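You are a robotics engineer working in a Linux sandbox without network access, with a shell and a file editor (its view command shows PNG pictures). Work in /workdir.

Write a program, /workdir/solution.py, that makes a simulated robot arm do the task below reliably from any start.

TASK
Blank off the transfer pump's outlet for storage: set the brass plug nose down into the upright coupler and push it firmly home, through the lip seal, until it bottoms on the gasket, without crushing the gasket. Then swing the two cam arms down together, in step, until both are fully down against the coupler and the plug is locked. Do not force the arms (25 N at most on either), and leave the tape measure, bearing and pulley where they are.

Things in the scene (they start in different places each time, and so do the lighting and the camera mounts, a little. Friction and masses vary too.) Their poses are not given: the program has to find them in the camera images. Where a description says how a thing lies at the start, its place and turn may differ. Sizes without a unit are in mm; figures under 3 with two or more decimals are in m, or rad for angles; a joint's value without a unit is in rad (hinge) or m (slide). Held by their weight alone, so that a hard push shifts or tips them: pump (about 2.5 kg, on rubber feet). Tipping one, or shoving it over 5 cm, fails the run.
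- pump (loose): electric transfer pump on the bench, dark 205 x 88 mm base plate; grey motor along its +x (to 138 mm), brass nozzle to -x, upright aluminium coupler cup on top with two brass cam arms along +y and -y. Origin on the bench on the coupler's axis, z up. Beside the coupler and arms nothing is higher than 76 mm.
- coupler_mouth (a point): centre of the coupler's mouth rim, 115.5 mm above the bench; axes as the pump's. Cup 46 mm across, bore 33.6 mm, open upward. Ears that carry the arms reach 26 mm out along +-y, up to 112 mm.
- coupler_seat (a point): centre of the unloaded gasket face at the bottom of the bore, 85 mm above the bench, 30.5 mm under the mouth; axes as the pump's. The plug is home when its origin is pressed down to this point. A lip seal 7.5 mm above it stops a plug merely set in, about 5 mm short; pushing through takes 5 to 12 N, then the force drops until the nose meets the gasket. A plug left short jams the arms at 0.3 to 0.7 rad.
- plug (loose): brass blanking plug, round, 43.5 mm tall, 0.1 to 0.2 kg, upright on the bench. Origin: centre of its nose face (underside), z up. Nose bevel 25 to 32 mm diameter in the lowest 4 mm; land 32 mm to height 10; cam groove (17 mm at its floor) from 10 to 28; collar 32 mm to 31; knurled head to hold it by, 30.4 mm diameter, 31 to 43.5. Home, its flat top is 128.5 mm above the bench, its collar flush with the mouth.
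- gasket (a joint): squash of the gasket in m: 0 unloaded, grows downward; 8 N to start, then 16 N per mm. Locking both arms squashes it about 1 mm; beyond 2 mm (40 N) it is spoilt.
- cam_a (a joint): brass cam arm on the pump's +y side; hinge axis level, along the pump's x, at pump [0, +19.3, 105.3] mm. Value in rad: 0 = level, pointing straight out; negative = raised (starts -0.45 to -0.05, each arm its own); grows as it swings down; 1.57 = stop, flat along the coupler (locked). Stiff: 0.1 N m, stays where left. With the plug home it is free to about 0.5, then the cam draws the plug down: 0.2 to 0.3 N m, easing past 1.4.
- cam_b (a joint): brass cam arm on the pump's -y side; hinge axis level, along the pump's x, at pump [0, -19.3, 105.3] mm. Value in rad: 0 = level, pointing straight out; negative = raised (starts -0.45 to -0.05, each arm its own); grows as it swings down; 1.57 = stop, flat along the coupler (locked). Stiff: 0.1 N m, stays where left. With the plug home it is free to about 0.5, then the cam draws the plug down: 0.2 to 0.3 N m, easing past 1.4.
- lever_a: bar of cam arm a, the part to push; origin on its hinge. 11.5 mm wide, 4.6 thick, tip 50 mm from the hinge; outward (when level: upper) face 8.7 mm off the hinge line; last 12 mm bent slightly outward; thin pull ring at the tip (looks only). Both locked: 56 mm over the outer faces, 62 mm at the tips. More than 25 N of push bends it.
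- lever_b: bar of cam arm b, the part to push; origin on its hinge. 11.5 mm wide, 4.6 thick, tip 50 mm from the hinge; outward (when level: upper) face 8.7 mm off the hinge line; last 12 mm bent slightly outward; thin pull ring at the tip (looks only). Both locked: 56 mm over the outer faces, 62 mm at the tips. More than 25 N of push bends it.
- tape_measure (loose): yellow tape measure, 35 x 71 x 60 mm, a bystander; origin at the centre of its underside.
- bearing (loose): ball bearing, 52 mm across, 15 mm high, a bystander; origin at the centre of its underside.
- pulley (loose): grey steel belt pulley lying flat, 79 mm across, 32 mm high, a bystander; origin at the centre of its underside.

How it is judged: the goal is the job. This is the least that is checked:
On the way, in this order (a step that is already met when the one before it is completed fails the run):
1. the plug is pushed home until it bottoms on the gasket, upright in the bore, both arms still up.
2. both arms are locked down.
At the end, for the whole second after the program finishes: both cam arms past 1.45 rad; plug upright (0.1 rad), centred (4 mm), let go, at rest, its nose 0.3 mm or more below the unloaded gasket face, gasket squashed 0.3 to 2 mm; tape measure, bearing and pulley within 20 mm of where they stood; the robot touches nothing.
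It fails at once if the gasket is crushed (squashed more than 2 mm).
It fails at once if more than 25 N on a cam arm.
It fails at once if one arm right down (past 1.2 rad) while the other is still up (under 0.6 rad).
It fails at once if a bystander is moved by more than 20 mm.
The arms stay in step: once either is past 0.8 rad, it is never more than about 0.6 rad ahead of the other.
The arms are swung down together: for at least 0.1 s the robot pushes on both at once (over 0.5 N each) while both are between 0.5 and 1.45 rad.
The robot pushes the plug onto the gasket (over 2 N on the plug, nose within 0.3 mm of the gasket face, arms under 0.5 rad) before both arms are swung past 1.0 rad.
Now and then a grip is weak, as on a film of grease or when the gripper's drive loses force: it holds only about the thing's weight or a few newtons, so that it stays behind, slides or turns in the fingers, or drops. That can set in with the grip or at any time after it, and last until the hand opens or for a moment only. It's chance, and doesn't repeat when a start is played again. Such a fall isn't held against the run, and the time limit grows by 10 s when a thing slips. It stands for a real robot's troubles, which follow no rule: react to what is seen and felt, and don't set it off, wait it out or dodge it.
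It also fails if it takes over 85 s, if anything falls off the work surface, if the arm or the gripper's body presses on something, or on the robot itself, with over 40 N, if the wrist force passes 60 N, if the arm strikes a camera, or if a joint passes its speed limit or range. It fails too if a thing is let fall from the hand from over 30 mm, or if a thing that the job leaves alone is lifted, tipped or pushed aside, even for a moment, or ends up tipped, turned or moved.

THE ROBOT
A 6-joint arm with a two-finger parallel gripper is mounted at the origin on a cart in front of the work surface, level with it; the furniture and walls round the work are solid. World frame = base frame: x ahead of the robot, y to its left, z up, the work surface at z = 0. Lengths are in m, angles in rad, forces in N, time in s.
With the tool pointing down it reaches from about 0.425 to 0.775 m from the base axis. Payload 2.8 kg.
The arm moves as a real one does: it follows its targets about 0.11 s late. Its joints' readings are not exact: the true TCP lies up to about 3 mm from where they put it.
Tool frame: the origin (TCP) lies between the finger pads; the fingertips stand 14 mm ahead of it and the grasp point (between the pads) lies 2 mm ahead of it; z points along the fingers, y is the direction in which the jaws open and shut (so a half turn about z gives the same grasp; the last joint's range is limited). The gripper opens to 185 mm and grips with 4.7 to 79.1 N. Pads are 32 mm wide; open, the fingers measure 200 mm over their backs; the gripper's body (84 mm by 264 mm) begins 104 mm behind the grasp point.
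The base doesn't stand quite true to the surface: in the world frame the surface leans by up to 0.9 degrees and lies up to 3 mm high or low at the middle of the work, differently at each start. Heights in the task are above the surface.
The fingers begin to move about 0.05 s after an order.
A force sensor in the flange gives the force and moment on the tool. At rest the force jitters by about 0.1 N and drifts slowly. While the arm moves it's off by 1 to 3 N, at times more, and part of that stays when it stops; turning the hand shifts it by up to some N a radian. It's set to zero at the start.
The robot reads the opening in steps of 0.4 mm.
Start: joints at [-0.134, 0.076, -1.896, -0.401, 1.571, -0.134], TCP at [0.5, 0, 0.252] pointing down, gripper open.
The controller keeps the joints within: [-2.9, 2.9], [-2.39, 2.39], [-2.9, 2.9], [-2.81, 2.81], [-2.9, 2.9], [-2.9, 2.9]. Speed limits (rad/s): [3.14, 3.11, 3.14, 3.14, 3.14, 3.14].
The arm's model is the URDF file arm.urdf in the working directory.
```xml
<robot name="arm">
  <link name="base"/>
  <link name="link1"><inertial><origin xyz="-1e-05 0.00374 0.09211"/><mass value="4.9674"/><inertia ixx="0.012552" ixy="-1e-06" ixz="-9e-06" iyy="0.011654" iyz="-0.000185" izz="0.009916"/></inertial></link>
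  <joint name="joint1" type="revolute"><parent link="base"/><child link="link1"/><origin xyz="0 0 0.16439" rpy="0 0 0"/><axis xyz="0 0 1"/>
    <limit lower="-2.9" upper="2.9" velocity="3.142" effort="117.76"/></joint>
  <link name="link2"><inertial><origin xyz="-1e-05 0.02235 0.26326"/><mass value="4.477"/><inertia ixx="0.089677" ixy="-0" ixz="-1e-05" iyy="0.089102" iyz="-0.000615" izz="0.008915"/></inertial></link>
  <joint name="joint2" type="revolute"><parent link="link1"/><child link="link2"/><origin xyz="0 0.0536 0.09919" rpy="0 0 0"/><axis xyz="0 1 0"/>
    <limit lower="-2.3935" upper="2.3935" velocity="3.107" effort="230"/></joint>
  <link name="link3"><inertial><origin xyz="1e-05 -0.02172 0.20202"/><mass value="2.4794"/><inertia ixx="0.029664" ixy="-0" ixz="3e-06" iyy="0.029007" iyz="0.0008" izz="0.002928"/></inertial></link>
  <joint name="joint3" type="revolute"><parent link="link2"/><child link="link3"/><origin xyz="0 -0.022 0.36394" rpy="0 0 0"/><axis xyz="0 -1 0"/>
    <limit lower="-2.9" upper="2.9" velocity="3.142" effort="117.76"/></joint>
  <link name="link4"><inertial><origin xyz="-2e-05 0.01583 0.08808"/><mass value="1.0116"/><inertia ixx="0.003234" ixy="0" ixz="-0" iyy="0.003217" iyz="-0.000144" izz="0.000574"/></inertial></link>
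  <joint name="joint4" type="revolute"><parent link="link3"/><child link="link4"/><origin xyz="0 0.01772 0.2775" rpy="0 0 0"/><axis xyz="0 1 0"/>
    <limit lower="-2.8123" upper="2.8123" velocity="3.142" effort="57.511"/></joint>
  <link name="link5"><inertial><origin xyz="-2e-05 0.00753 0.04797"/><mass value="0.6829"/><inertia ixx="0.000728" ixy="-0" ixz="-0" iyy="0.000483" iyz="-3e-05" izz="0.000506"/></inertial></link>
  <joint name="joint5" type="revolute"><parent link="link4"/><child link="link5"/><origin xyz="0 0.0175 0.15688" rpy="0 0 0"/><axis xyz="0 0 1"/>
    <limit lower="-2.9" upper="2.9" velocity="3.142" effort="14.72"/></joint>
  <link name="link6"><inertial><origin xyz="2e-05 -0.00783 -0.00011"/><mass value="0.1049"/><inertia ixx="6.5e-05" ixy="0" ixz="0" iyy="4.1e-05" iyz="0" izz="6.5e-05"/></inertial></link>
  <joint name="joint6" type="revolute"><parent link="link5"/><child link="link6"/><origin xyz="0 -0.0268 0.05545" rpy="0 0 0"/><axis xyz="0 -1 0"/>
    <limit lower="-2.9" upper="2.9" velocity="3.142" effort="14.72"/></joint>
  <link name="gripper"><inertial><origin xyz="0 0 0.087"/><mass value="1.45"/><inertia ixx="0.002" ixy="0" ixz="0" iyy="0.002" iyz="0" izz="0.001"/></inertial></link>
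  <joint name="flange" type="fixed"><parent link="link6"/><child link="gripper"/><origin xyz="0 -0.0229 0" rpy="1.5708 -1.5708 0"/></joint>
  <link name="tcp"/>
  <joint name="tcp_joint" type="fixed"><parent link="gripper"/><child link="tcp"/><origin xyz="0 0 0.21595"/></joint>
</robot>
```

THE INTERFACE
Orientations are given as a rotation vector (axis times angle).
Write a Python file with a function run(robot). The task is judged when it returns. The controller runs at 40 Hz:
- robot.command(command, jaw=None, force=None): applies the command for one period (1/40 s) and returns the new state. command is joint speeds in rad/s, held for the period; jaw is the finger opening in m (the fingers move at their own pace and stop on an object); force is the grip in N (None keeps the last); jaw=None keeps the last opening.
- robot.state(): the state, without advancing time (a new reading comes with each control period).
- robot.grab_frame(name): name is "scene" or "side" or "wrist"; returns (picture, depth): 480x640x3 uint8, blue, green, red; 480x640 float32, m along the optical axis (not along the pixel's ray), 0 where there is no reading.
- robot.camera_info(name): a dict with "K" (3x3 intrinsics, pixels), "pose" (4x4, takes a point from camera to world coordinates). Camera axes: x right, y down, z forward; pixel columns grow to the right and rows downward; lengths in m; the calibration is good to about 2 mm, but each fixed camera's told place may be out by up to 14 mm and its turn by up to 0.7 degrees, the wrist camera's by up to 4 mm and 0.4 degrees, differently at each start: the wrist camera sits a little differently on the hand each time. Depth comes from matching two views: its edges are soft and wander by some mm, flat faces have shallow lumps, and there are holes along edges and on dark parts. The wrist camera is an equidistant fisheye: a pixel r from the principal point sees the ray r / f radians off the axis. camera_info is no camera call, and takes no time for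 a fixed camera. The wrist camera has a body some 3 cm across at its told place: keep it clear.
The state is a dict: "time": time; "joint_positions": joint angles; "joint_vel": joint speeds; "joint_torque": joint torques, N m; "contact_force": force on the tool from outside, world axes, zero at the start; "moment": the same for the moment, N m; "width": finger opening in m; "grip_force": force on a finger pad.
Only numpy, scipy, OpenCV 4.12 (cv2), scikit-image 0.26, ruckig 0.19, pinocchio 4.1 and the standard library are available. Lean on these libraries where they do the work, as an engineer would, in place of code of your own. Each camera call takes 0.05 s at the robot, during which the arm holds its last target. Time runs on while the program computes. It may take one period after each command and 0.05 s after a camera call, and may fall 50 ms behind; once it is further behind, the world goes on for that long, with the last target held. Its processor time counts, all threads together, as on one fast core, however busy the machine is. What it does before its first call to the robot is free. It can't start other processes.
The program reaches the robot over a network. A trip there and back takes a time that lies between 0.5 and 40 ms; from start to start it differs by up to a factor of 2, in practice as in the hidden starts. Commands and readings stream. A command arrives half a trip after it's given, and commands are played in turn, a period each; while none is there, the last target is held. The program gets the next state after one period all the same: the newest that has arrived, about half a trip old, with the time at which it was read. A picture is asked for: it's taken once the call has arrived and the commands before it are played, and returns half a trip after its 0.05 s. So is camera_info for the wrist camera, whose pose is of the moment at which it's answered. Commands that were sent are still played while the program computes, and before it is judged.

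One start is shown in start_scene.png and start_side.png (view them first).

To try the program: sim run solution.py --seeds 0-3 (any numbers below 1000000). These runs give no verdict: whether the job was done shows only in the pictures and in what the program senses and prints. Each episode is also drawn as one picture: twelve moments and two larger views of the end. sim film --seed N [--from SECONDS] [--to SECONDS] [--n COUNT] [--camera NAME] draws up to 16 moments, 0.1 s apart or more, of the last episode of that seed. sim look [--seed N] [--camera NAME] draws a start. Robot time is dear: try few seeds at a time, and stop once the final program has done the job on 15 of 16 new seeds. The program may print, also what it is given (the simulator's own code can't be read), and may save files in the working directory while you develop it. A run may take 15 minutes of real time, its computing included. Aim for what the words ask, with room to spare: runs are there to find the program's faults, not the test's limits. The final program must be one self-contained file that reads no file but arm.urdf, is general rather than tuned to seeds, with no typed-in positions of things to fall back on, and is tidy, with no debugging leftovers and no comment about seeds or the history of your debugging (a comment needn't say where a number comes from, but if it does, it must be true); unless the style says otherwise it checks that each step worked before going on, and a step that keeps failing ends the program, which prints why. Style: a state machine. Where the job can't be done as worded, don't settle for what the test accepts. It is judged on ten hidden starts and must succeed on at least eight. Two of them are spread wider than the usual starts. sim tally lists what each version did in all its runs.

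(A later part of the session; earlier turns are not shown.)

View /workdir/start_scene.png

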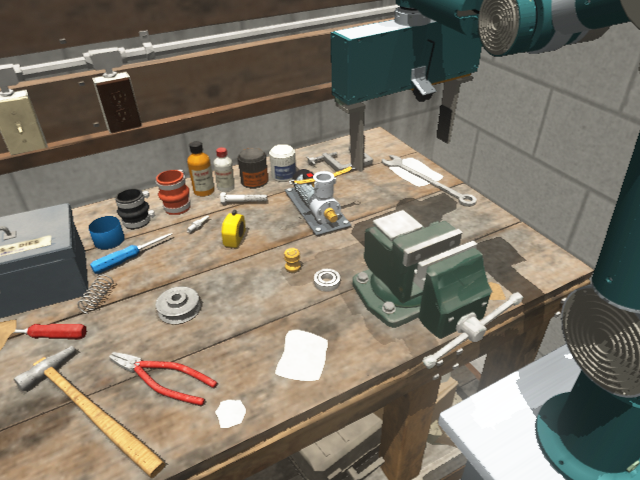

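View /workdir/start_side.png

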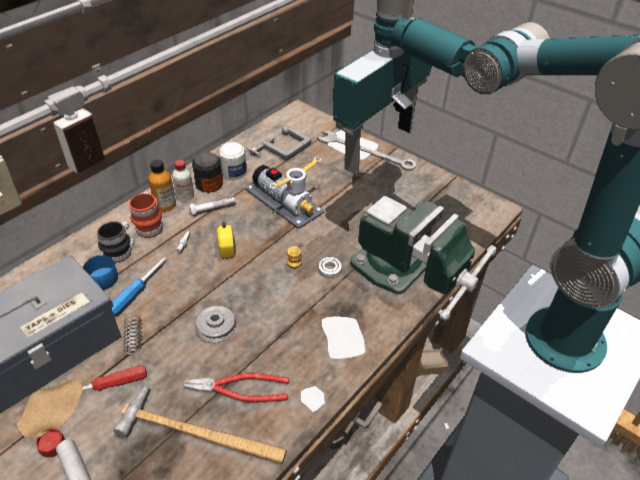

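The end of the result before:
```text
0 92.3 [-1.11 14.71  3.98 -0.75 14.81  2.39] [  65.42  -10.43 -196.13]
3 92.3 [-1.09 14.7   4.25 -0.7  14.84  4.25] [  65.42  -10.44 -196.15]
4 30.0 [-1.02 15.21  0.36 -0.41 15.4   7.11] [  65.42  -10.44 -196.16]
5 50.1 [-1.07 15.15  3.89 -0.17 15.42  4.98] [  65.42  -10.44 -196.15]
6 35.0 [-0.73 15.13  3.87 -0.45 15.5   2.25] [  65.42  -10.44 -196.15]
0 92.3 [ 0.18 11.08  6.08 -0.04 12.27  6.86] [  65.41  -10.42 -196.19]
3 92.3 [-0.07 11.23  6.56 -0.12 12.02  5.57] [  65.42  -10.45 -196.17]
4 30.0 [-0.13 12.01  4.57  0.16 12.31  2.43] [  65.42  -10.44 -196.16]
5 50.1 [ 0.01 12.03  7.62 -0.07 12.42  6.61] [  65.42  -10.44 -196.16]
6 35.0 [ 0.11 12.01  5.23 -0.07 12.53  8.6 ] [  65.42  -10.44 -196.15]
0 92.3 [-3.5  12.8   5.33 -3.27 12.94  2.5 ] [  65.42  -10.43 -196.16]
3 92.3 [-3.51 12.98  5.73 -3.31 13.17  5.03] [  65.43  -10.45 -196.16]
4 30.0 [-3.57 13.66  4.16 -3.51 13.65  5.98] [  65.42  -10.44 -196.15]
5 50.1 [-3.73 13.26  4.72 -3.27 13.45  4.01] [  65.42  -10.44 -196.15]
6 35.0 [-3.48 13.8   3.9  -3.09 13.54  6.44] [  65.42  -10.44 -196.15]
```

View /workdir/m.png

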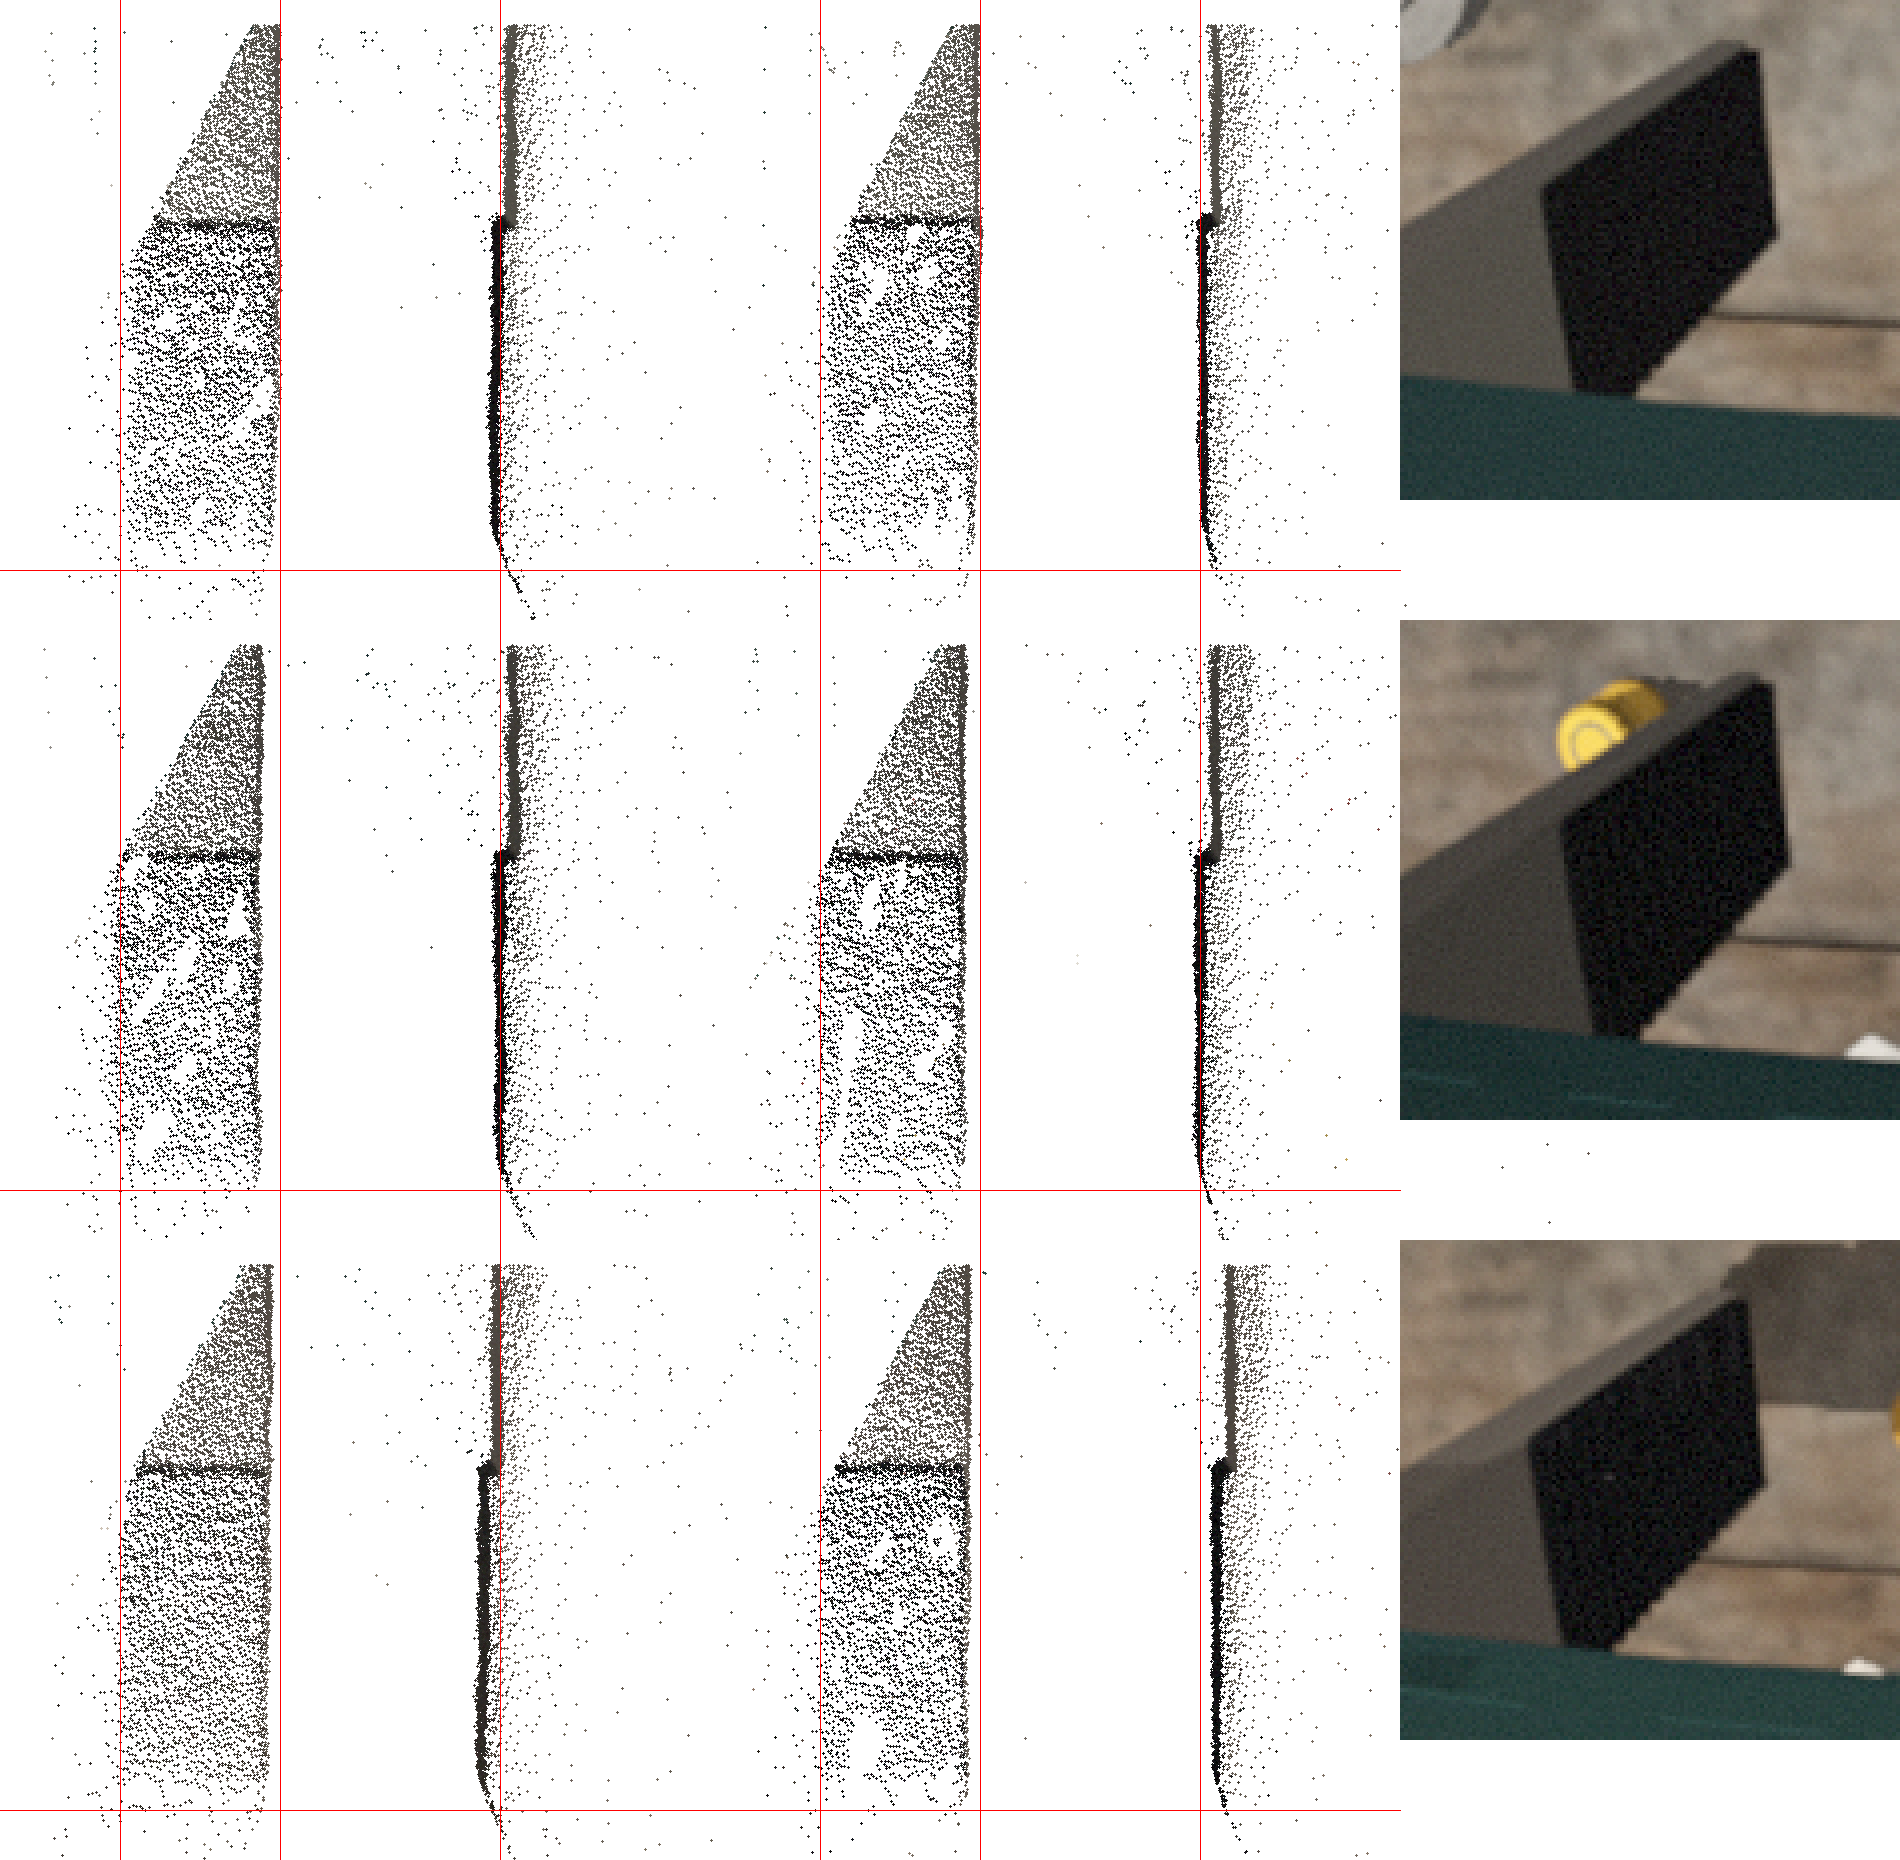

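```bash
cd /workdir; cat > solution.py <<'E'
"""Blank off the pump's outlet: seat the brass plug in the coupler and lock both cam arms.

The job is a state machine (class Job). Positions are in the bench frame: the world frame
shifted and tilted so that the work surface is z = 0. A hand pose is [x, y, z, yaw, pitch]:
the TCP, the heading of the tool's x axis, and a tilt about the jaw axis (0 = pointing down).
"""
import os
from dataclasses import dataclass

import cv2
import numpy as np
import pinocchio as pin
import ruckig
from scipy import ndimage, optimize

cv2.setNumThreads(1)

MM = 1e-3
DT = 1 / 40

# Hand
FINGERTIP = 14 * MM          # ahead of the TCP
PAD_HALF_WIDTH = 16 * MM
FINGER_THICKNESS = 8 * MM
BODY_BEHIND = 102 * MM       # where the gripper's body begins, behind the TCP
BODY_HALF = (42 * MM, 132 * MM)
JAW_MAX = 185 * MM
JOINT_SPEED = 2.5            # rad/s
JOINT_MARGIN = 0.08

# Plug
PLUG_HEIGHT = 43.5 * MM
PLUG_RADIUS = 16 * MM
HEAD_RADIUS = 15.2 * MM
HEAD_GRIP = 9.5 * MM         # how far the fingertips reach down the 12.5 mm head

# Pump
MOUTH_HEIGHT = 115.5 * MM
BORE_DEPTH = 30.5 * MM
BORE_RADIUS = 16.8 * MM
CUP_RADIUS = 23 * MM
HOME_PROUD = PLUG_HEIGHT - BORE_DEPTH    # plug's top above the mouth when it is home
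HINGE_OUT = 19.3 * MM
HINGE_BELOW_MOUTH = 10.2 * MM
LEVER_FACE = 8.7 * MM        # outward face off the hinge line
LEVER_REACH = 27 * MM        # where the fingertips push, from the hinge
LOCKED_WIDTH = 56 * MM

# Forces, N
GRIP_FORCE = 50.0
SEAT_FORCE = 20.0            # well over the lip seal's 12, half of what spoils the gasket
LEVER_FORCE = 16.0           # per finger
BUMP_FORCE = 14.0            # ends a move that should touch nothing


class StepFailed(Exception):
    """A step did not work; `resume` names the state to go on with (None: give up)."""

    def __init__(self, why, resume=None):
        super().__init__(why)
        self.resume = resume


def heading(angle):
    return np.array([np.cos(angle), np.sin(angle), 0.0])


def wrap(angle, period=2 * np.pi):
    return (angle + period / 2) % period - period / 2


def hand_pose(position, yaw, pitch=0.0):
    return np.array([*position, yaw, pitch], float)


def placement(pose):
    rotation = pin.rpy.rpyToMatrix(np.pi, 0, pose[3]) @ pin.rpy.rpyToMatrix(0, pose[4], 0)
    return pin.SE3(rotation, np.array(pose[:3]))


def transform(frame, points):
    return points @ frame.rotation.T.astype(points.dtype) + frame.translation.astype(points.dtype)


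def raised(pose, height):
    return pose + [0, 0, height, 0, 0]


# ---------------------------------------------------------------------------------- motion

class Arm:
    """Cartesian motion and force readings in the bench frame."""

    def __init__(self, robot, model):
        self.robot, self.model, self.data = robot, model, model.createData()
        self.tcp_id = model.getFrameId("tcp")
        self.state = robot.state()
        self.q = np.array(self.state["joint_positions"])
        self.bench = pin.SE3.Identity()
        self.jaw, self.grip = JAW_MAX, GRIP_FORCE
        self.force_zero = np.zeros(3)
        start = self.forward(self.q)
        self.pose = hand_pose(start.translation, np.arctan2(start.rotation[1, 0], start.rotation[0, 0]))

    def forward(self, q):
        pin.framesForwardKinematics(self.model, self.data, q)
        return self.bench.actInv(self.data.oMf[self.tcp_id])

    def inverse(self, pose, q):
        """Joint angles near q that give the pose, or None."""
        goal = placement(pose)
        for _ in range(15):
            error = pin.log6(self.forward(q).actInv(goal)).vector
            if np.abs(error).max() < 1e-6:
                return q if np.all(np.abs(q) < self.model.upperPositionLimit - JOINT_MARGIN) else None
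            jacobian = pin.computeFrameJacobian(self.model, self.data, q, self.tcp_id)
            q = q + np.clip(np.linalg.solve(jacobian, error), -0.3, 0.3)
        return None

    def can_reach(self, *poses):
        """Whether the arm can follow straight lines from where it is through the poses."""
        q, previous = self.q, self.pose
        for pose in poses:
            for between in np.linspace(previous, pose, 8)[1:]:
                q = self.inverse(between, q)
                if q is None:
                    return False
            previous = pose
        return True

    def set_bench(self, frame):
        """Take `frame`, given in the present bench frame, as the new one."""
        self.bench = self.bench * frame
        self.pose[:3] = self.forward(self.q).translation

    @property
    def tcp(self):
        return self.forward(np.asarray(self.state["joint_positions"]))

    @property
    def width(self):
        return self.state["width"]

    @property
    def force(self):
        return self.bench.rotation.T @ self.state["contact_force"] - self.force_zero

    def step(self, pose):
        """Drive to a nearby pose in one period, or in more if a joint would be too fast."""
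        q = self.inverse(pose, self.q)
        if q is None:
            raise StepFailed("the hand's target is out of reach")
        periods = int(np.abs(q - self.q).max() / (JOINT_SPEED * DT)) + 1
        for _ in range(periods):
            self.state = self.robot.command((q - self.q) / (periods * DT), jaw=self.jaw, force=self.grip)
        self.q, self.pose = q, np.array(pose)

    def hold(self, seconds):
        for _ in range(round(seconds / DT)):
            self.step(self.pose)

    def tare(self):
        readings = []
        for _ in range(4):
            self.hold(DT)
            readings.append(self.force)
        self.force_zero = self.force_zero + np.mean(readings, axis=0)

    def move(self, goal, speed=0.4, watch=None):
        """Jerk-limited straight move. Stops and fails on a bump; `watch` is called each period."""
        limits = np.array([1, 1, 1, 5, 3]) * speed
        plan, path = ruckig.InputParameter(5), ruckig.Trajectory(5)
        plan.current_position, plan.target_position = self.pose.tolist(), list(goal)
        plan.max_velocity = limits.tolist()
        plan.max_acceleration = (4 * limits).tolist()
        plan.max_jerk = (30 * limits).tolist()
        plan.synchronization = ruckig.Synchronization.Phase
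        ruckig.Ruckig(5).calculate(plan, path)
        before, trail = self.force, [self.pose]
        for time in np.arange(DT, path.duration + DT, DT):
            self.step(np.array(path.at_time(min(time, path.duration))[0]))
            trail.append(self.pose)
            if np.linalg.norm(self.force - before) > BUMP_FORCE:
                for pose in trail[:-12:-1]:
                    self.step(pose)
                raise StepFailed("the hand bumped into something", "retreat")
            if watch:
                watch()

    def settle(self):
        """Wait until the arm has caught up with its target."""
        self.hold(0.2)
        for _ in range(20):
            if np.abs(self.state["joint_vel"]).max() < 0.012:
                break
            self.hold(DT)

    def move_exactly(self, goal, speed=0.2, watch=None):
        """Move, then take out the error that joint friction and sag leave."""
        self.move(goal, speed, watch)
        self.settle()
        error = goal[:3] - self.tcp.translation
        self.move(self.pose + [*error, 0, 0], speed, watch)
        self.settle()

    def set_jaw(self, opening, grip=None):
        """Work the fingers and wait until they have stopped."""
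        self.jaw, self.grip = opening, grip or self.grip
        widths = []
        while len(widths) < 8 or (np.ptp(widths[-5:]) > 0.3 * MM and len(widths) < 80):
            self.hold(DT)
            widths.append(self.width)

    def give_way(self):
        """Sideways shift for one period that relieves a sideways force."""
        side = self.force[:2]
        size = np.linalg.norm(side)
        return side / max(size, 1e-6) * min(0.6 * MM * max(size - 1.5, 0.0), 5 * MM) * DT

    def press(self, force, lowest, speed_at, watch=None):
        """Go down, giving way sideways, until `force` is met (True) or the TCP is at `lowest`."""
        for _ in range(round(14 / DT)):
            height, push = self.tcp.translation[2], self.force[2]
            if push >= force:
                return True
            if height <= lowest:
                break
            speed = speed_at(height)
            if push > 4.0:
                speed = min(speed, 0.8 * MM + 0.2 * MM * (force - push))
            self.step(self.pose + [*self.give_way(), -speed * DT, 0, 0])
            if watch:
                watch()
        return False


# ---------------------------------------------------------------------------------- cameras

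def pixel_rays(intrinsics, fisheye):
    """Ray of every pixel, scaled to unit depth along the optical axis."""
    rows, columns = np.mgrid[:480, :640].astype(np.float32)
    x = (columns - intrinsics[0, 2]) / intrinsics[0, 0]
    y = (rows - intrinsics[1, 2]) / intrinsics[1, 1]
    angle = np.hypot(x, y) + 1e-9
    scale = np.tan(angle) / angle if fisheye else 1.0
    return np.dstack([x * scale, y * scale, np.ones_like(x)]).astype(np.float32)


def brass_pixels(picture):
    blue, green, red = cv2.split(picture.astype(np.float32))
    return (green > 1.62 * blue) & (green > 0.62 * red) & (red > 0.95 * green) & (red > 45)


def smooth_pixels(depth):
    """Pixels with a depth reading that are not on the soft edge between two surfaces."""
    spread = cv2.morphologyEx(depth, cv2.MORPH_GRADIENT, np.ones((3, 3), np.uint8))
    return (depth > 0) & (spread < 0.025 * depth)


class View:
    """One wrist picture with its points, in the frame in which `camera` is given."""

    def __init__(self, picture, depth, intrinsics, rays, camera):
        self.picture, self.depth, self.intrinsics, self.camera = picture, depth, intrinsics, camera
        self.points = transform(camera, rays * depth[..., None])
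        self.height = np.where(depth > 0, self.points[..., 2], -1).astype(np.float32)
        self.brass = brass_pixels(picture)
        self.solid = smooth_pixels(depth)

    def sample(self, image, points, interpolation=cv2.INTER_NEAREST):
        """Values of `image` where a 2-D array of points appears in the fisheye picture."""
        x, y, z = np.moveaxis(transform(self.camera.inverse(), points), -1, 0)
        radius = np.hypot(x, y) + 1e-9
        scale = self.intrinsics[0, 0] * np.arctan2(radius, z) / radius
        columns, rows = self.intrinsics[0, 2] + scale * x, self.intrinsics[1, 2] + scale * y
        return cv2.remap(image.astype(np.float32), columns.astype(np.float32), rows.astype(np.float32),
                         interpolation)

    def near(self, centre, inner, outer, low, high):
        """Mask of the points in an upright hollow cylinder round `centre`."""
        distance = np.hypot(self.points[..., 0] - centre[0], self.points[..., 1] - centre[1])
        rise = self.height - centre[2]
        return (distance >= inner) & (distance < outer) & (rise > low) & (rise < high)

    def radial_cover(self, mask, centre, angles, inner, outer):
        """Length that `mask` covers on each level spoke from `centre`."""
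        spokes = np.array([heading(a) for a in angles])
        points = centre + spokes[:, None] * np.linspace(inner, outer, 60)[None, :, None]
        return self.sample(mask, points, cv2.INTER_LINEAR).mean(axis=1) * (outer - inner)


class WristCamera:
    def __init__(self, robot, arm):
        self.robot, self.arm = robot, arm
        info = robot.camera_info("wrist")
        self.intrinsics = np.array(info["K"])
        self.rays = pixel_rays(self.intrinsics, fisheye=True)
        self.mount = arm.tcp.actInv(pin.SE3(np.array(info["pose"])))

    def grab(self, camera):
        picture, depth = self.robot.grab_frame("wrist")
        return View(picture, cv2.medianBlur(depth, 3), self.intrinsics, self.rays, camera)

    def look(self):
        """View in the bench frame; `solid` leaves out the hand and what it holds."""
        tcp = self.arm.tcp
        view = self.grab(tcp * self.mount)
        x, _, z = np.moveaxis(transform(tcp.inverse(), view.points), -1, 0)
        hand = (view.depth > 0) & (z < FINGERTIP + 6 * MM) & (x > -30 * MM) & (x < 25 * MM)
        hand |= (view.depth > 0) & (view.depth < 0.13)
        view.solid &= cv2.dilate(hand.astype(np.uint8), np.ones((11, 11), np.uint8)) == 0
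        return view

    def calibrate(self):
        """Correct the camera's place on the hand by the open fingers' black pads."""
        view = self.grab(self.mount)
        grey = cv2.cvtColor(view.picture, cv2.COLOR_BGR2GRAY)
        x, y, z = np.moveaxis(view.points, -1, 0)
        offsets = np.arange(-8, 8.01, 0.1) * MM

        def pad_edge(line, outward):
            profile = np.median(view.sample(grey, line[:, None] + offsets[None, :, None] * outward,
                                            cv2.INTER_LINEAR), axis=0)
            slope = ndimage.gaussian_filter1d(np.log(profile + 15), 6, order=1)
            return offsets[np.argmax(slope)]

        errors = []
        for face in (self.arm.width / 2, -self.arm.width / 2):
            pad = (view.depth > 0) & (np.abs(x) < 9 * MM) & (np.abs(y - face) < 8 * MM) & (np.abs(z + 0.012) < 0.015)
            if pad.sum() < 50:
                raise StepFailed("the wrist camera does not see the fingers", "calibrate")
            seen = np.median(y[pad])
            tip = np.linspace([-9 * MM, seen, FINGERTIP], [9 * MM, seen, FINGERTIP], 30)
            front = np.linspace([PAD_HALF_WIDTH, seen, -0.035], [PAD_HALF_WIDTH, seen, 0.0], 30)
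            errors.append([pad_edge(front, np.array([1, 0, 0])), seen - face, pad_edge(tip, np.array([0, 0, 1]))])
        error = np.mean(errors, axis=0)
        if np.linalg.norm(error) > 7.5 * MM:
            raise StepFailed("the fingers are not where the wrist camera expects them", "calibrate")
        self.mount = pin.SE3(self.mount.rotation, self.mount.translation - error)

    def pose_over(self, point, yaw, height):
        """Hand pose, with the TCP at `height`, that puts the camera straight above a point."""
        pose = hand_pose([point[0], point[1], height], yaw)
        pose[:2] -= (placement(pose).rotation @ self.mount.translation)[:2]
        return pose


class HeightMap:
    """Top heights over the bench, from the wrist camera where it has seen, else the fixed ones."""
    CELL = 3 * MM
    CORNER = np.array([0.15, -0.75])
    SHAPE = (320, 500)
    CEILING = 0.215              # below the hand in the start pose

    def __init__(self):
        self.fine = np.full(self.SHAPE, -np.inf, np.float32)
        self.coarse = np.zeros(self.SHAPE, np.float32)

    def cells(self, points):
        index = np.floor((points[..., :2] - self.CORNER) / self.CELL).astype(int)
        return tuple(np.moveaxis(np.clip(index, 0, np.array(self.SHAPE) - 1), -1, 0))

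    def centre(self, cell):
        return self.CORNER + (np.array(cell) + 0.5) * self.CELL

    def raster(self, points):
        points = points[points[:, 2] < self.CEILING]
        grid = np.full(self.SHAPE, -np.inf, np.float32)
        np.maximum.at(grid, self.cells(points), points[:, 2])
        return grid

    def add_coarse(self, points):
        self.coarse = np.maximum(self.coarse, self.raster(points))

    def add(self, view):
        grid = self.raster(view.points[view.solid])
        self.fine = np.where(np.isfinite(grid), grid, self.fine)

    def obstacles(self, ignore=None):
        """Heights; `ignore` = (point, radius) leaves out the thing that is being handled."""
        filled = np.where(np.isfinite(self.fine), self.fine, ndimage.maximum_filter(self.fine, 3))
        grid = np.where(np.isfinite(filled), filled, self.coarse)
        if ignore is not None:
            row, column = self.cells(np.asarray(ignore[0]))
            cv2.circle(grid, (int(column), int(row)), round(ignore[1] / self.CELL), 0.0, -1)
        return grid

    def clearance(self, grid, pose, shape):
        """Least height of the tool-frame points `shape` above the obstacles in `grid`."""
        points = transform(placement(pose), shape)
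        return np.min(points[:, 2] - grid[self.cells(points)])


def box_points(low, high, pitch=4 * MM):
    axes = [np.linspace(a, b, int((b - a) / pitch) + 2) if b > a else [a] for a, b in zip(low, high)]
    return np.stack(np.meshgrid(*axes), axis=-1).reshape(-1, 3)


def hand_outline(opening, margin, load=0.0):
    """Tool-frame points on the hand's underside, widened by `margin`; a load hangs below the tips."""
    x, y = PAD_HALF_WIDTH + margin, opening / 2 + FINGER_THICKNESS + margin
    body_x, body_y = BODY_HALF[0] + margin, BODY_HALF[1] + margin
    return np.vstack([box_points((-x, -y, FINGERTIP + load), (x, y, FINGERTIP + load)),
                      box_points((-body_x, -body_y, -BODY_BEHIND), (body_x, body_y, -BODY_BEHIND), 6 * MM)])


# ------------------------------------------------------------------------------- perception

@dataclass
class Coupler:
    mouth: np.ndarray
    yaw: float                   # hand yaw at which the jaws open along the cam arms


def fit_plane(points):
    """Robust (slope x, slope y, offset) of z over x and y."""
    design = np.c_[points[:, :2], np.ones(len(points))].astype(float)
    keep = np.abs(points[:, 2] - np.median(points[:, 2])) < 10 * MM
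    for band in (4 * MM, 2 * MM, 1.5 * MM, 1.5 * MM):
        plane = np.linalg.lstsq(design[keep], points[keep, 2], rcond=None)[0]
        keep = np.abs(points[:, 2] - design @ plane) < band
    return plane


def find_bench(view):
    points = view.points[view.solid & (np.abs(view.height) < 25 * MM)][::10]
    if len(points) < 1000:
        raise StepFailed("the work surface is not in view")
    slope_x, slope_y, offset = fit_plane(points)
    return pin.SE3(pin.exp3(np.array([slope_y, -slope_x, 0.0])), np.array([0.0, 0.0, offset]))


def circle_shift(angles, radii, radius=None):
    """Robust centre of an edge that lies at `radii` on spokes at `angles`, and its scatter."""
    def misfit(p):
        return (p[0] * np.cos(angles) + p[1] * np.sin(angles) + (radius or p[2]) - radii) / MM

    start = [0.0, 0.0] if radius else [0.0, 0.0, np.median(radii)]
    fit = optimize.least_squares(misfit, start, loss="soft_l1", f_scale=0.5, x_scale=MM)
    return np.array([fit.x[0], fit.x[1], 0.0]), np.median(np.abs(fit.fun)) * MM


def lever_yaw(view, mouth):
    """Hand yaw that lines the jaws up with the two raised brass arms, or None."""
    arms = view.points[view.brass & view.near(mouth, 28 * MM, 66 * MM, -10 * MM, 28 * MM)][:, :2] - mouth[:2]
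    if len(arms) < 40:
        return None
    axis = np.linalg.svd(arms - arms.mean(axis=0), full_matrices=False)[2][0]
    along = arms @ axis
    if min(np.sum(along > 0), np.sum(along < 0)) < 10:
        return None
    return wrap(np.arctan2(axis[1], axis[0]) - np.pi / 2, np.pi)


def find_coupler(view, heights):
    """A hollow ring at the mouth's height with a brass arm on either side, or None."""
    grid = heights.raster(view.points[view.solid | (view.brass & (view.depth > 0.15))])
    distance = np.hypot(*np.mgrid[-15:16, -15:16]) * heights.CELL

    def share(mask, inner, outer):
        kernel = ((distance >= inner) & (distance <= outer)).astype(np.float32)
        return cv2.filter2D(mask.astype(np.float32), -1, kernel / kernel.sum())

    rim = np.abs(grid - MOUTH_HEIGHT) < 9 * MM
    score = share(rim, BORE_RADIUS, CUP_RADIUS) - share(rim, 0, 11 * MM) - share(rim, 30 * MM, 45 * MM)
    for _ in range(3):
        cell = np.unravel_index(np.argmax(score), score.shape)
        if score[cell] < 0.3:
            break
        mouth = np.array([*heights.centre(cell), MOUTH_HEIGHT])
        yaw = lever_yaw(view, mouth)
        if yaw is not None:
            return Coupler(mouth, yaw)
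        cv2.circle(score, (int(cell[1]), int(cell[0])), 12, 0.0, -1)
    return None


def rim_height(view, mouth):
    rim = view.height[view.near(mouth, 18.5 * MM, 22 * MM, -8 * MM, 8 * MM) & ~view.brass & view.solid]
    if len(rim) < 60:
        raise StepFailed("the coupler's rim is not where it was seen", "survey")
    return np.median(rim)


def measure_coupler(view, guess):
    """Fit the rim's inner and outer edge in a view from straight above."""
    mouth = guess.mouth.copy()
    angles = np.linspace(0, 2 * np.pi, 72, endpoint=False)
    clear_of_ears = np.abs(np.cos(angles - guess.yaw)) > 0.6
    middle = (BORE_RADIUS + CUP_RADIUS) / 2
    for _ in range(4):
        mouth[2] = rim_height(view, mouth)
        rim = view.height > mouth[2] - 4 * MM
        inner = middle - view.radial_cover(rim, mouth, angles, middle - 9 * MM, middle)
        outer = middle + view.radial_cover(rim, mouth, angles[clear_of_ears], middle, middle + 9 * MM)
        edges = np.r_[inner - np.median(inner), outer - np.median(outer)]
        shift, scatter = circle_shift(np.r_[angles, angles[clear_of_ears]], edges)
        mouth += shift
    yaw = lever_yaw(view, mouth)
    if yaw is None or scatter > 1.2 * MM or abs(np.median(inner) - BORE_RADIUS) > 3 * MM:
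        raise StepFailed("the coupler does not look like an open cup with two arms", "survey")
    return Coupler(mouth, yaw)


def find_plug(view, heights, coupler):
    """Centre of the top of a free-standing brass thing of the plug's size, or None."""
    points = view.points[view.brass & view.solid & (view.height > 12 * MM)]
    grid = heights.raster(points)
    labels, count = ndimage.label(ndimage.binary_dilation(np.isfinite(grid)), np.ones((3, 3)))
    owner = labels[heights.cells(points)]
    best, best_misfit = None, 1.0
    for label in np.flatnonzero(np.bincount(owner, minlength=count + 1) > 40):
        blob = points[owner == label]
        top = np.percentile(blob[:, 2], 85)
        (x, y), sides, _ = cv2.minAreaRect(np.ascontiguousarray(blob[:, :2]) / np.float32(MM))
        centre = np.array([x * MM, y * MM, top])
        on_pump = coupler is not None and np.linalg.norm((centre - coupler.mouth)[:2]) < 70 * MM
        misfit = max(abs(top - PLUG_HEIGHT) / (7 * MM), np.abs(np.array(sides) - 30).max() / 10)
        if misfit < best_misfit and not on_pump and not np.any(
                view.solid & view.near(centre, 0, 24 * MM, 8 * MM, 0.1)):
            best, best_misfit = centre, misfit
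    return best


def measure_plug_top(view, guess, reach=8 * MM):
    """Centre and tilt (rad) of the plug's flat top near `guess`, or None."""
    face = view.points[view.brass & view.near(guess, 0, HEAD_RADIUS + reach, -14 * MM, 14 * MM)]
    if len(face) < 300:
        return None
    top = np.median(face[face[:, 2] > np.percentile(face[:, 2], 90) - 5 * MM], axis=0).astype(float)
    angles = np.linspace(0, 2 * np.pi, 72, endpoint=False)
    towards = (view.camera.translation - top)[:2]
    oblique = np.linalg.norm(towards) > 25 * MM
    if oblique:                  # only on the far side is the outline that of the top
        angles = angles[np.cos(angles - np.arctan2(towards[1], towards[0])) < -0.4]
    for _ in range(3):
        face = view.points[view.near(top, 0, 11 * MM, -8 * MM, 8 * MM)]
        if len(face) < 150:
            return None
        plane = fit_plane(face - top)
        top[2] += plane[2]
        radii = 9 * MM + view.radial_cover(view.brass, top, angles, 9 * MM, 21 * MM)
        top += circle_shift(angles, radii, HEAD_RADIUS if oblique else None)[0]
    return top, np.arctan(np.hypot(plane[0], plane[1]))


# ------------------------------------------------------------------------------------ the job

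class Job:
    """Each state is a method that does one step, checks it, and returns the next state's name."""
    MAX_FAILURES = 3             # of any one state
    # (radius, bearing) of the hand in the views that sweep the arm's reach
    SWEEP = [(0.63, 0.1), (0.5, 0.55), (0.65, 0.55), (0.62, -0.4), (0.45, -0.45), (0.45, 0.1)]
    SWEEP_HEIGHT = 0.3

    def __init__(self, robot, model):
        self.robot = robot
        self.arm = Arm(robot, model)
        self.camera = WristCamera(robot, self.arm)
        self.heights = HeightMap()
        self.coupler = None
        self.plug = None         # centre of its top while it stands on the bench
        self.held = None         # the same in the tool frame while it is in the hand
        self.pressed_home = False

    def run(self):
        state, failures = "calibrate", {}
        while state != "done":
            print(f"{self.arm.state['time']:5.1f} s  {state}")
            try:
                state = getattr(self, state)()
            except StepFailed as failure:
                print(f"         {state} failed: {failure}")
                failures[state] = failures.get(state, 0) + 1
                if failure.resume is None or failures[state] >= self.MAX_FAILURES:
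                    print(f"Giving up in '{state}': {failure}")
                    return
                state = failure.resume
        print("The plug is home and both cam arms are locked.")

    # Helpers

    def look(self):
        view = self.camera.look()
        self.heights.add(view)
        return view

    def safe_height(self, poses, load=0.0):
        """Lowest TCP height at which the hand clears everything in all these poses."""
        grid = self.heights.obstacles()
        outline = hand_outline(max(self.arm.jaw, self.arm.width), 12 * MM, load)
        return max(pose[2] - self.heights.clearance(grid, pose, outline) for pose in poses) + 15 * MM

    def travel(self, goal, load=0.0, speed=0.4, watch=None):
        """Go to `goal`, up and over whatever is in the way."""
        arm = self.arm
        level = self.safe_height(np.linspace(arm.pose, goal, 14), load)
        if arm.pose[2] < level - 3 * MM:
            arm.move(raised(arm.pose, level - arm.pose[2]), speed, watch)
        arm.move(raised(goal, max(level - goal[2], 0.0)), speed, watch)
        if goal[2] < level:
            arm.move(goal, speed, watch)

    def look_down_on(self, point, yaw, height):
        """View from straight above a point, with the TCP at `height` or as low as is safe."""
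        pose = self.camera.pose_over(point, yaw, height)
        pose[2] = max(height, self.safe_height([pose]))
        self.travel(pose)
        self.arm.settle()
        return self.look()

    def across_levers(self):
        """Hand yaw with the jaws square to the cam arms, the camera on the left."""
        return self.coupler.yaw + np.pi / 2

    def check_grip(self):
        if self.arm.width < 2 * HEAD_RADIUS - 4 * MM:
            raise StepFailed("the plug has slipped out of the fingers", "retreat")

    def plug_in_hand(self):
        """Centre of the held plug's top in the tool frame, and the plug's tilt."""
        tcp = self.arm.tcp
        seen = measure_plug_top(self.camera.look(), tcp.act(np.array([0, 0, FINGERTIP - HEAD_GRIP])))
        if seen is None:
            raise StepFailed("the plug is not in the fingers", "retreat")
        return tcp.actInv(seen[0]), seen[1]

    # States

    def calibrate(self):
        self.arm.hold(0.1)
        self.camera.calibrate()
        self.arm.set_bench(find_bench(self.camera.look()))
        for name in ("scene", "side"):
            info = self.robot.camera_info(name)
            depth = self.robot.grab_frame(name)[1]
            points = (pixel_rays(np.array(info["K"]), fisheye=False) * depth[..., None])[smooth_pixels(depth)]
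            self.heights.add_coarse(transform(self.arm.bench.actInv(pin.SE3(np.array(info["pose"]))), points))
        return "survey"

    def survey(self):
        """Sweep the bench until the coupler and the plug have both been seen."""
        self.coupler = self.plug = None
        self.arm.jaw = JAW_MAX
        for stop in [None] + self.SWEEP:
            if stop:
                self.travel(hand_pose(stop[0] * heading(stop[1]) + [0, 0, self.SWEEP_HEIGHT], stop[1]))
                self.arm.settle()
            view = self.look()
            self.coupler = self.coupler or find_coupler(view, self.heights)
            if self.plug is None:
                self.plug = find_plug(view, self.heights, self.coupler)
            if self.coupler and self.plug is not None:
                return "locate_coupler"
        raise StepFailed(f"the {'plug' if self.coupler else 'coupler'} is nowhere to be seen", "survey")

    def locate_coupler(self):
        self.arm.jaw = 60 * MM
        view = self.look_down_on(self.coupler.mouth, self.across_levers(), MOUTH_HEIGHT + 60 * MM)
        self.coupler = measure_coupler(view, self.coupler)
        return "grasp"

    def grasp_yaw(self, opening):
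        """Yaw for picking the plug up: room for the hand first, then the least turning."""
        grid = self.heights.obstacles(ignore=(self.plug, 27 * MM))
        position = self.plug + [0, 0, FINGERTIP - HEAD_GRIP]
        options = []
        for margin in (20 * MM, 8 * MM, 2 * MM):
            outline = hand_outline(opening, margin)
            for yaw in self.across_levers() + np.radians(np.arange(-180, 91, 10)):
                pose = hand_pose(position, yaw)
                if self.heights.clearance(grid, pose, outline) > 8 * MM and self.arm.can_reach(pose):
                    options.append(yaw)
            if options:
                return min(options, key=lambda yaw: abs(yaw - self.across_levers()))
        raise StepFailed("there is no room for the hand round the plug")

    def grasp(self):
        arm = self.arm
        arm.jaw = 50 * MM
        view = self.look_down_on(self.plug, self.grasp_yaw(arm.jaw), PLUG_HEIGHT + 50 * MM)
        seen = measure_plug_top(view, self.plug)
        if seen is None:
            raise StepFailed("the plug is not where it was seen", "survey")
        self.plug = seen[0]
        pose = hand_pose(self.plug + [0, 0, FINGERTIP - HEAD_GRIP], self.grasp_yaw(arm.jaw))
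        self.travel(raised(pose, 40 * MM))
        arm.move_exactly(pose)
        arm.set_jaw(0.0, GRIP_FORCE)
        if abs(arm.width - 2 * HEAD_RADIUS) > 3 * MM:
            raise StepFailed(f"the fingers closed to {arm.width / MM:.0f} mm, not on the plug's head", "retreat")
        self.heights.fine = np.minimum(self.heights.fine, self.heights.obstacles(ignore=(self.plug, 27 * MM)))
        return "lift"

    def lift(self):
        self.arm.move(raised(self.arm.pose, 12 * MM), 0.15, self.check_grip)
        self.arm.settle()
        self.held, tilt = self.plug_in_hand()
        return "carry"

    def over_mouth(self, gap):
        """Hand pose that holds the plug's nose `gap` above the centre of the mouth."""
        pose = hand_pose(self.coupler.mouth + [0, 0, PLUG_HEIGHT + gap], self.across_levers())
        pose[:3] -= placement(pose).rotation @ self.held
        return pose

    def carry(self):
        self.travel(self.over_mouth(25 * MM), PLUG_HEIGHT - HEAD_GRIP, 0.3, self.check_grip)
        self.arm.settle()
        self.held, tilt = self.plug_in_hand()
        return "insert"

    def insert(self):
        arm = self.arm
        arm.move_exactly(self.over_mouth(3 * MM), 0.15, self.check_grip)
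        arm.tare()
        entry = self.over_mouth(0.0)[2]

        def speed_at(height):
            depth = entry - height
            return 7 * MM if depth < 5 * MM else 14 * MM if depth < 19 * MM else 4.5 * MM

        stopped = arm.press(SEAT_FORCE, entry - BORE_DEPTH - 3 * MM, speed_at)
        arm.hold(0.25)
        depth = entry - arm.tcp.translation[2]
        if depth < 15 * MM:
            arm.move(raised(arm.pose, depth + 15 * MM), 0.05)
            raise StepFailed("the plug has caught on the coupler's rim", "carry")
        self.pressed_home = stopped and abs(depth - BORE_DEPTH - 0.7 * MM) < 1.8 * MM
        arm.move(raised(arm.pose, 0.8 * MM), 0.02) if False else None
        arm.set_jaw(50 * MM)
        self.held = None
        arm.move(raised(arm.pose, 35 * MM), 0.25)
        return "check_seat"

    def plug_proud(self, view):
        """Height of the plug's top above the rim; also brings the coupler's place up to date."""
        mouth = self.coupler.mouth
        seen = measure_plug_top(view, mouth + [0, 0, HOME_PROUD + 2 * MM])
        if seen is None:
            raise StepFailed("the plug is not in the coupler", "survey")
        mouth[:2] = seen[0][:2]
        mouth[2] = rim_height(view, mouth)
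        return seen[0][2] - mouth[2]

    def check_seat(self):
        self.arm.jaw = 2 * (HINGE_OUT + LEVER_REACH)
        view = self.look_down_on(self.coupler.mouth, self.coupler.yaw, MOUTH_HEIGHT + 55 * MM)
        proud = self.plug_proud(view)
        return "swing" if self.pressed_home and proud < HOME_PROUD + 1.8 * MM else "press_home"

    def press_home(self):
        """Push the plug, which stands in the bore, down with the shut fingertips."""
        arm = self.arm
        home = hand_pose(self.coupler.mouth + [0, 0, HOME_PROUD + FINGERTIP], self.coupler.yaw)
        arm.jaw = 4 * MM
        self.travel(raised(home, 35 * MM))
        arm.set_jaw(arm.jaw)
        arm.move_exactly(raised(home, 10 * MM))
        arm.tare()
        self.pressed_home = arm.press(SEAT_FORCE, home[2] - 4 * MM, lambda height: 4.5 * MM)
        arm.hold(0.25)
        short = arm.tcp.translation[2] - home[2]
        arm.step(raised(arm.pose, 1 * MM))
        arm.hold(0.3)
        arm.move(raised(arm.pose, 35 * MM), 0.25)
        if not self.pressed_home or short > 2 * MM:
            raise StepFailed("the plug does not go home", "check_seat")
        return "check_seat"

    def swing(self):
        """Lead both levers down with the fingertips, along the arcs that they turn on."""
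        arm = self.arm
        hinge = self.coupler.mouth[2] - HINGE_BELOW_MOUTH

        def on_arc(angle):
            """Jaw opening and TCP height with the fingertips on levers at this angle."""
            out = HINGE_OUT + LEVER_REACH * np.cos(angle) + LEVER_FACE * np.sin(angle)
            return 2 * out, hinge - LEVER_REACH * np.sin(angle) + LEVER_FACE * np.cos(angle) + FINGERTIP

        opening, level = on_arc(0.0)
        arm.jaw, arm.grip = opening, LEVER_FORCE
        start = hand_pose([*self.coupler.mouth[:2], level + 24 * MM], self.coupler.yaw)
        self.travel(raised(start, 12 * MM))
        arm.move_exactly(start)
        arm.tare()
        sag = arm.pose[2] - arm.tcp.translation[2]
        path = [(opening, height) for height in np.linspace(start[2], level, 45)]
        path += [on_arc(angle) for angle in np.linspace(0, np.pi / 2, 130)]
        for arm.jaw, height in path:
            if arm.force[2] > 2 * LEVER_FORCE:
                raise StepFailed("the cam arms are jammed", "unhand")
            arm.step(hand_pose([*(arm.pose[:2] + arm.give_way()), height + sag], self.coupler.yaw))
        for arm.jaw in np.r_[np.linspace(LOCKED_WIDTH, LOCKED_WIDTH - 4 * MM, 20), [LOCKED_WIDTH - 4 * MM] * 12]:
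            arm.step(arm.pose + [*arm.give_way(), 0, 0, 0])
        if arm.width > LOCKED_WIDTH + 2 * MM:
            raise StepFailed(f"the cam arms stopped {arm.width / MM:.1f} mm apart", "unhand")
        return "unhand"

    def unhand(self):
        arm = self.arm
        arm.set_jaw(max(arm.width + 10 * MM, 80 * MM))
        arm.move(raised(arm.pose, MOUTH_HEIGHT + 55 * MM - arm.pose[2]), 0.3)
        return "check_lock"

    def check_lock(self):
        view = self.look_down_on(self.coupler.mouth, self.coupler.yaw, MOUTH_HEIGHT + 55 * MM)
        proud = self.plug_proud(view)
        return "done"

    def retreat(self):
        arm = self.arm
        arm.set_jaw(max(arm.width, 50 * MM))
        self.held = None
        arm.move(raised(arm.pose, max(0.22 - arm.pose[2], 0.0)), 0.3)
        arm.settle()
        return "survey"


def run(robot):
    urdf = os.path.join(os.path.dirname(os.path.abspath(__file__)), "arm.urdf")
    Job(robot, pin.buildModelFromUrdf(urdf if os.path.exists(urdf) else "arm.urdf")).run()
E
cat > dev/off1.py <<'E'
import sys;sys.path.insert(0,'.')
from solution import *
import glob,pickle,time
np.set_printoptions(precision=4,suppress=True,linewidth=150)
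model=pin.buildModelFromUrdf('arm.urdf')
class R:
    def __init__(s,o):s.o=o
    def state(s):return s.o[4]
    def camera_info(s,n):return s.o[3]
    def grab_frame(s,n):return s.o[1],s.o[2]
for f in sorted(glob.glob('dev/p1*pkl')):
    out=[o for o in pickle.load(open(f,'rb'))[0] if o[0]=='wrist']
    for o in out[1::-1]:
        r=R(o);a=Arm(r,model);c=WristCamera(r,a);m=c.mount.translation.copy();c.calibrate();print('cal',(c.mount.translation-m)*1e3)
    a.set_bench(find_bench(c.look()));H=HeightMap()
    for o in out:
        r.o=o;a.state=o[4];t=time.process_time();v=c.look();cp=find_coupler(v,H);p=find_plug(v,H,cp)
        try: m=measure_coupler(v,cp) if cp else None
        except StepFailed as e: m=e
        print(cp,m,p,measure_plug_top(v,p) if p is not None else '',round(time.process_time()-t,2))
E
python dev/off1.py
```

```text
cal [0.4    0.8788 5.4   ]
cal [0.45   0.9254 5.4   ]
Coupler(mouth=array([0.6375, 0.0705, 0.1155]), yaw=np.float64(0.06023623674401701)) Coupler(mouth=array([0.6383, 0.0718, 0.1155]), yaw=np.float64(0.06056445424690171)) None  0.09
Coupler(mouth=array([0.6375, 0.0705, 0.1155]), yaw=np.float64(0.06033251232621861)) Coupler(mouth=array([0.6385, 0.0706, 0.1157]), yaw=np.float64(0.060160133786911985)) None  0.08
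Coupler(mouth=array([0.6375, 0.0705, 0.1155]), yaw=np.float64(0.05911159149056022)) Coupler(mouth=array([0.6376, 0.0715, 0.1156]), yaw=np.float64(0.05910368650203068)) None  0.09
Coupler(mouth=array([0.6375, 0.0705, 0.1155]), yaw=np.float64(0.060665878920562744)) Coupler(mouth=array([0.6381, 0.0701, 0.1156]), yaw=np.float64(0.06073772161962543)) None  0.09
Coupler(mouth=array([0.6375, 0.0705, 0.1155]), yaw=np.float64(0.0604235166887932)) Coupler(mouth=array([0.6379, 0.0707, 0.1159]), yaw=np.float64(0.06052897520407674)) None  0.09
cal [3.25   0.1422 2.75  ]
cal [ 3.3    -0.0332  2.55  ]
Coupler(mouth=array([0.6375, 0.1065, 0.1155]), yaw=np.float64(-0.33341061663096117)) Coupler(mouth=array([0.6376, 0.1076, 0.1158]), yaw=np.float64(-0.3331390834909853)) None  0.08
Coupler(mouth=array([0.6375, 0.1065, 0.1155]), yaw=np.float64(-0.3308598435431127)) Coupler(mouth=array([0.6377, 0.1062, 0.1165]), yaw=np.float64(-0.33068981661301167)) None  0.09
Coupler(mouth=array([0.6375, 0.1065, 0.1155]), yaw=np.float64(-0.33634260844841446)) Coupler(mouth=array([0.6377, 0.1075, 0.1167]), yaw=np.float64(-0.33613938378982633)) None  0.08
Coupler(mouth=array([0.6375, 0.1065, 0.1155]), yaw=np.float64(-0.3158247361094242)) Coupler(mouth=array([0.6367, 0.107 , 0.1166]), yaw=np.float64(-0.31611648862183905)) [0.5513 0.3741 0.0463] (array([0.5517, 0.374 , 0.0463]), np.float64(0.024499564824475448)) 0.09
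None None [0.5506 0.3744 0.0463] (array([0.5505, 0.3734, 0.0463]), np.float64(0.03192685514412962)) 0.07
cal [0.35   3.3616 3.25  ]
cal [1.85   3.3852 3.4   ]
Coupler(mouth=array([ 0.7125, -0.0135,  0.1155]), yaw=np.float64(0.3564811834029926)) Coupler(mouth=array([ 0.7124, -0.0128,  0.1154]), yaw=np.float64(0.3558915678904111)) [0.5313 0.2389 0.0445] (array([0.5309, 0.2386, 0.0443]), np.float64(0.018599704286761682)) 0.1
Coupler(mouth=array([ 0.7125, -0.0135,  0.1155]), yaw=np.float64(0.3575241373685447)) Coupler(mouth=array([ 0.7141, -0.0144,  0.1158]), yaw=np.float64(0.35755304797109044)) None  0.08
Coupler(mouth=array([ 0.7125, -0.0135,  0.1155]), yaw=np.float64(0.35563543973449807)) Coupler(mouth=array([ 0.7132, -0.0143,  0.1157]), yaw=np.float64(0.35554613792613043)) None  0.07
Coupler(mouth=array([ 0.7125, -0.0135,  0.1155]), yaw=np.float64(0.3549038028767493)) Coupler(mouth=array([ 0.7133, -0.0148,  0.1158]), yaw=np.float64(0.3558470295999774)) None  0.09
None None [0.53   0.2388 0.0443] (array([0.528 , 0.2386, 0.044 ]), np.float64(0.03178742347990648)) 0.07
```

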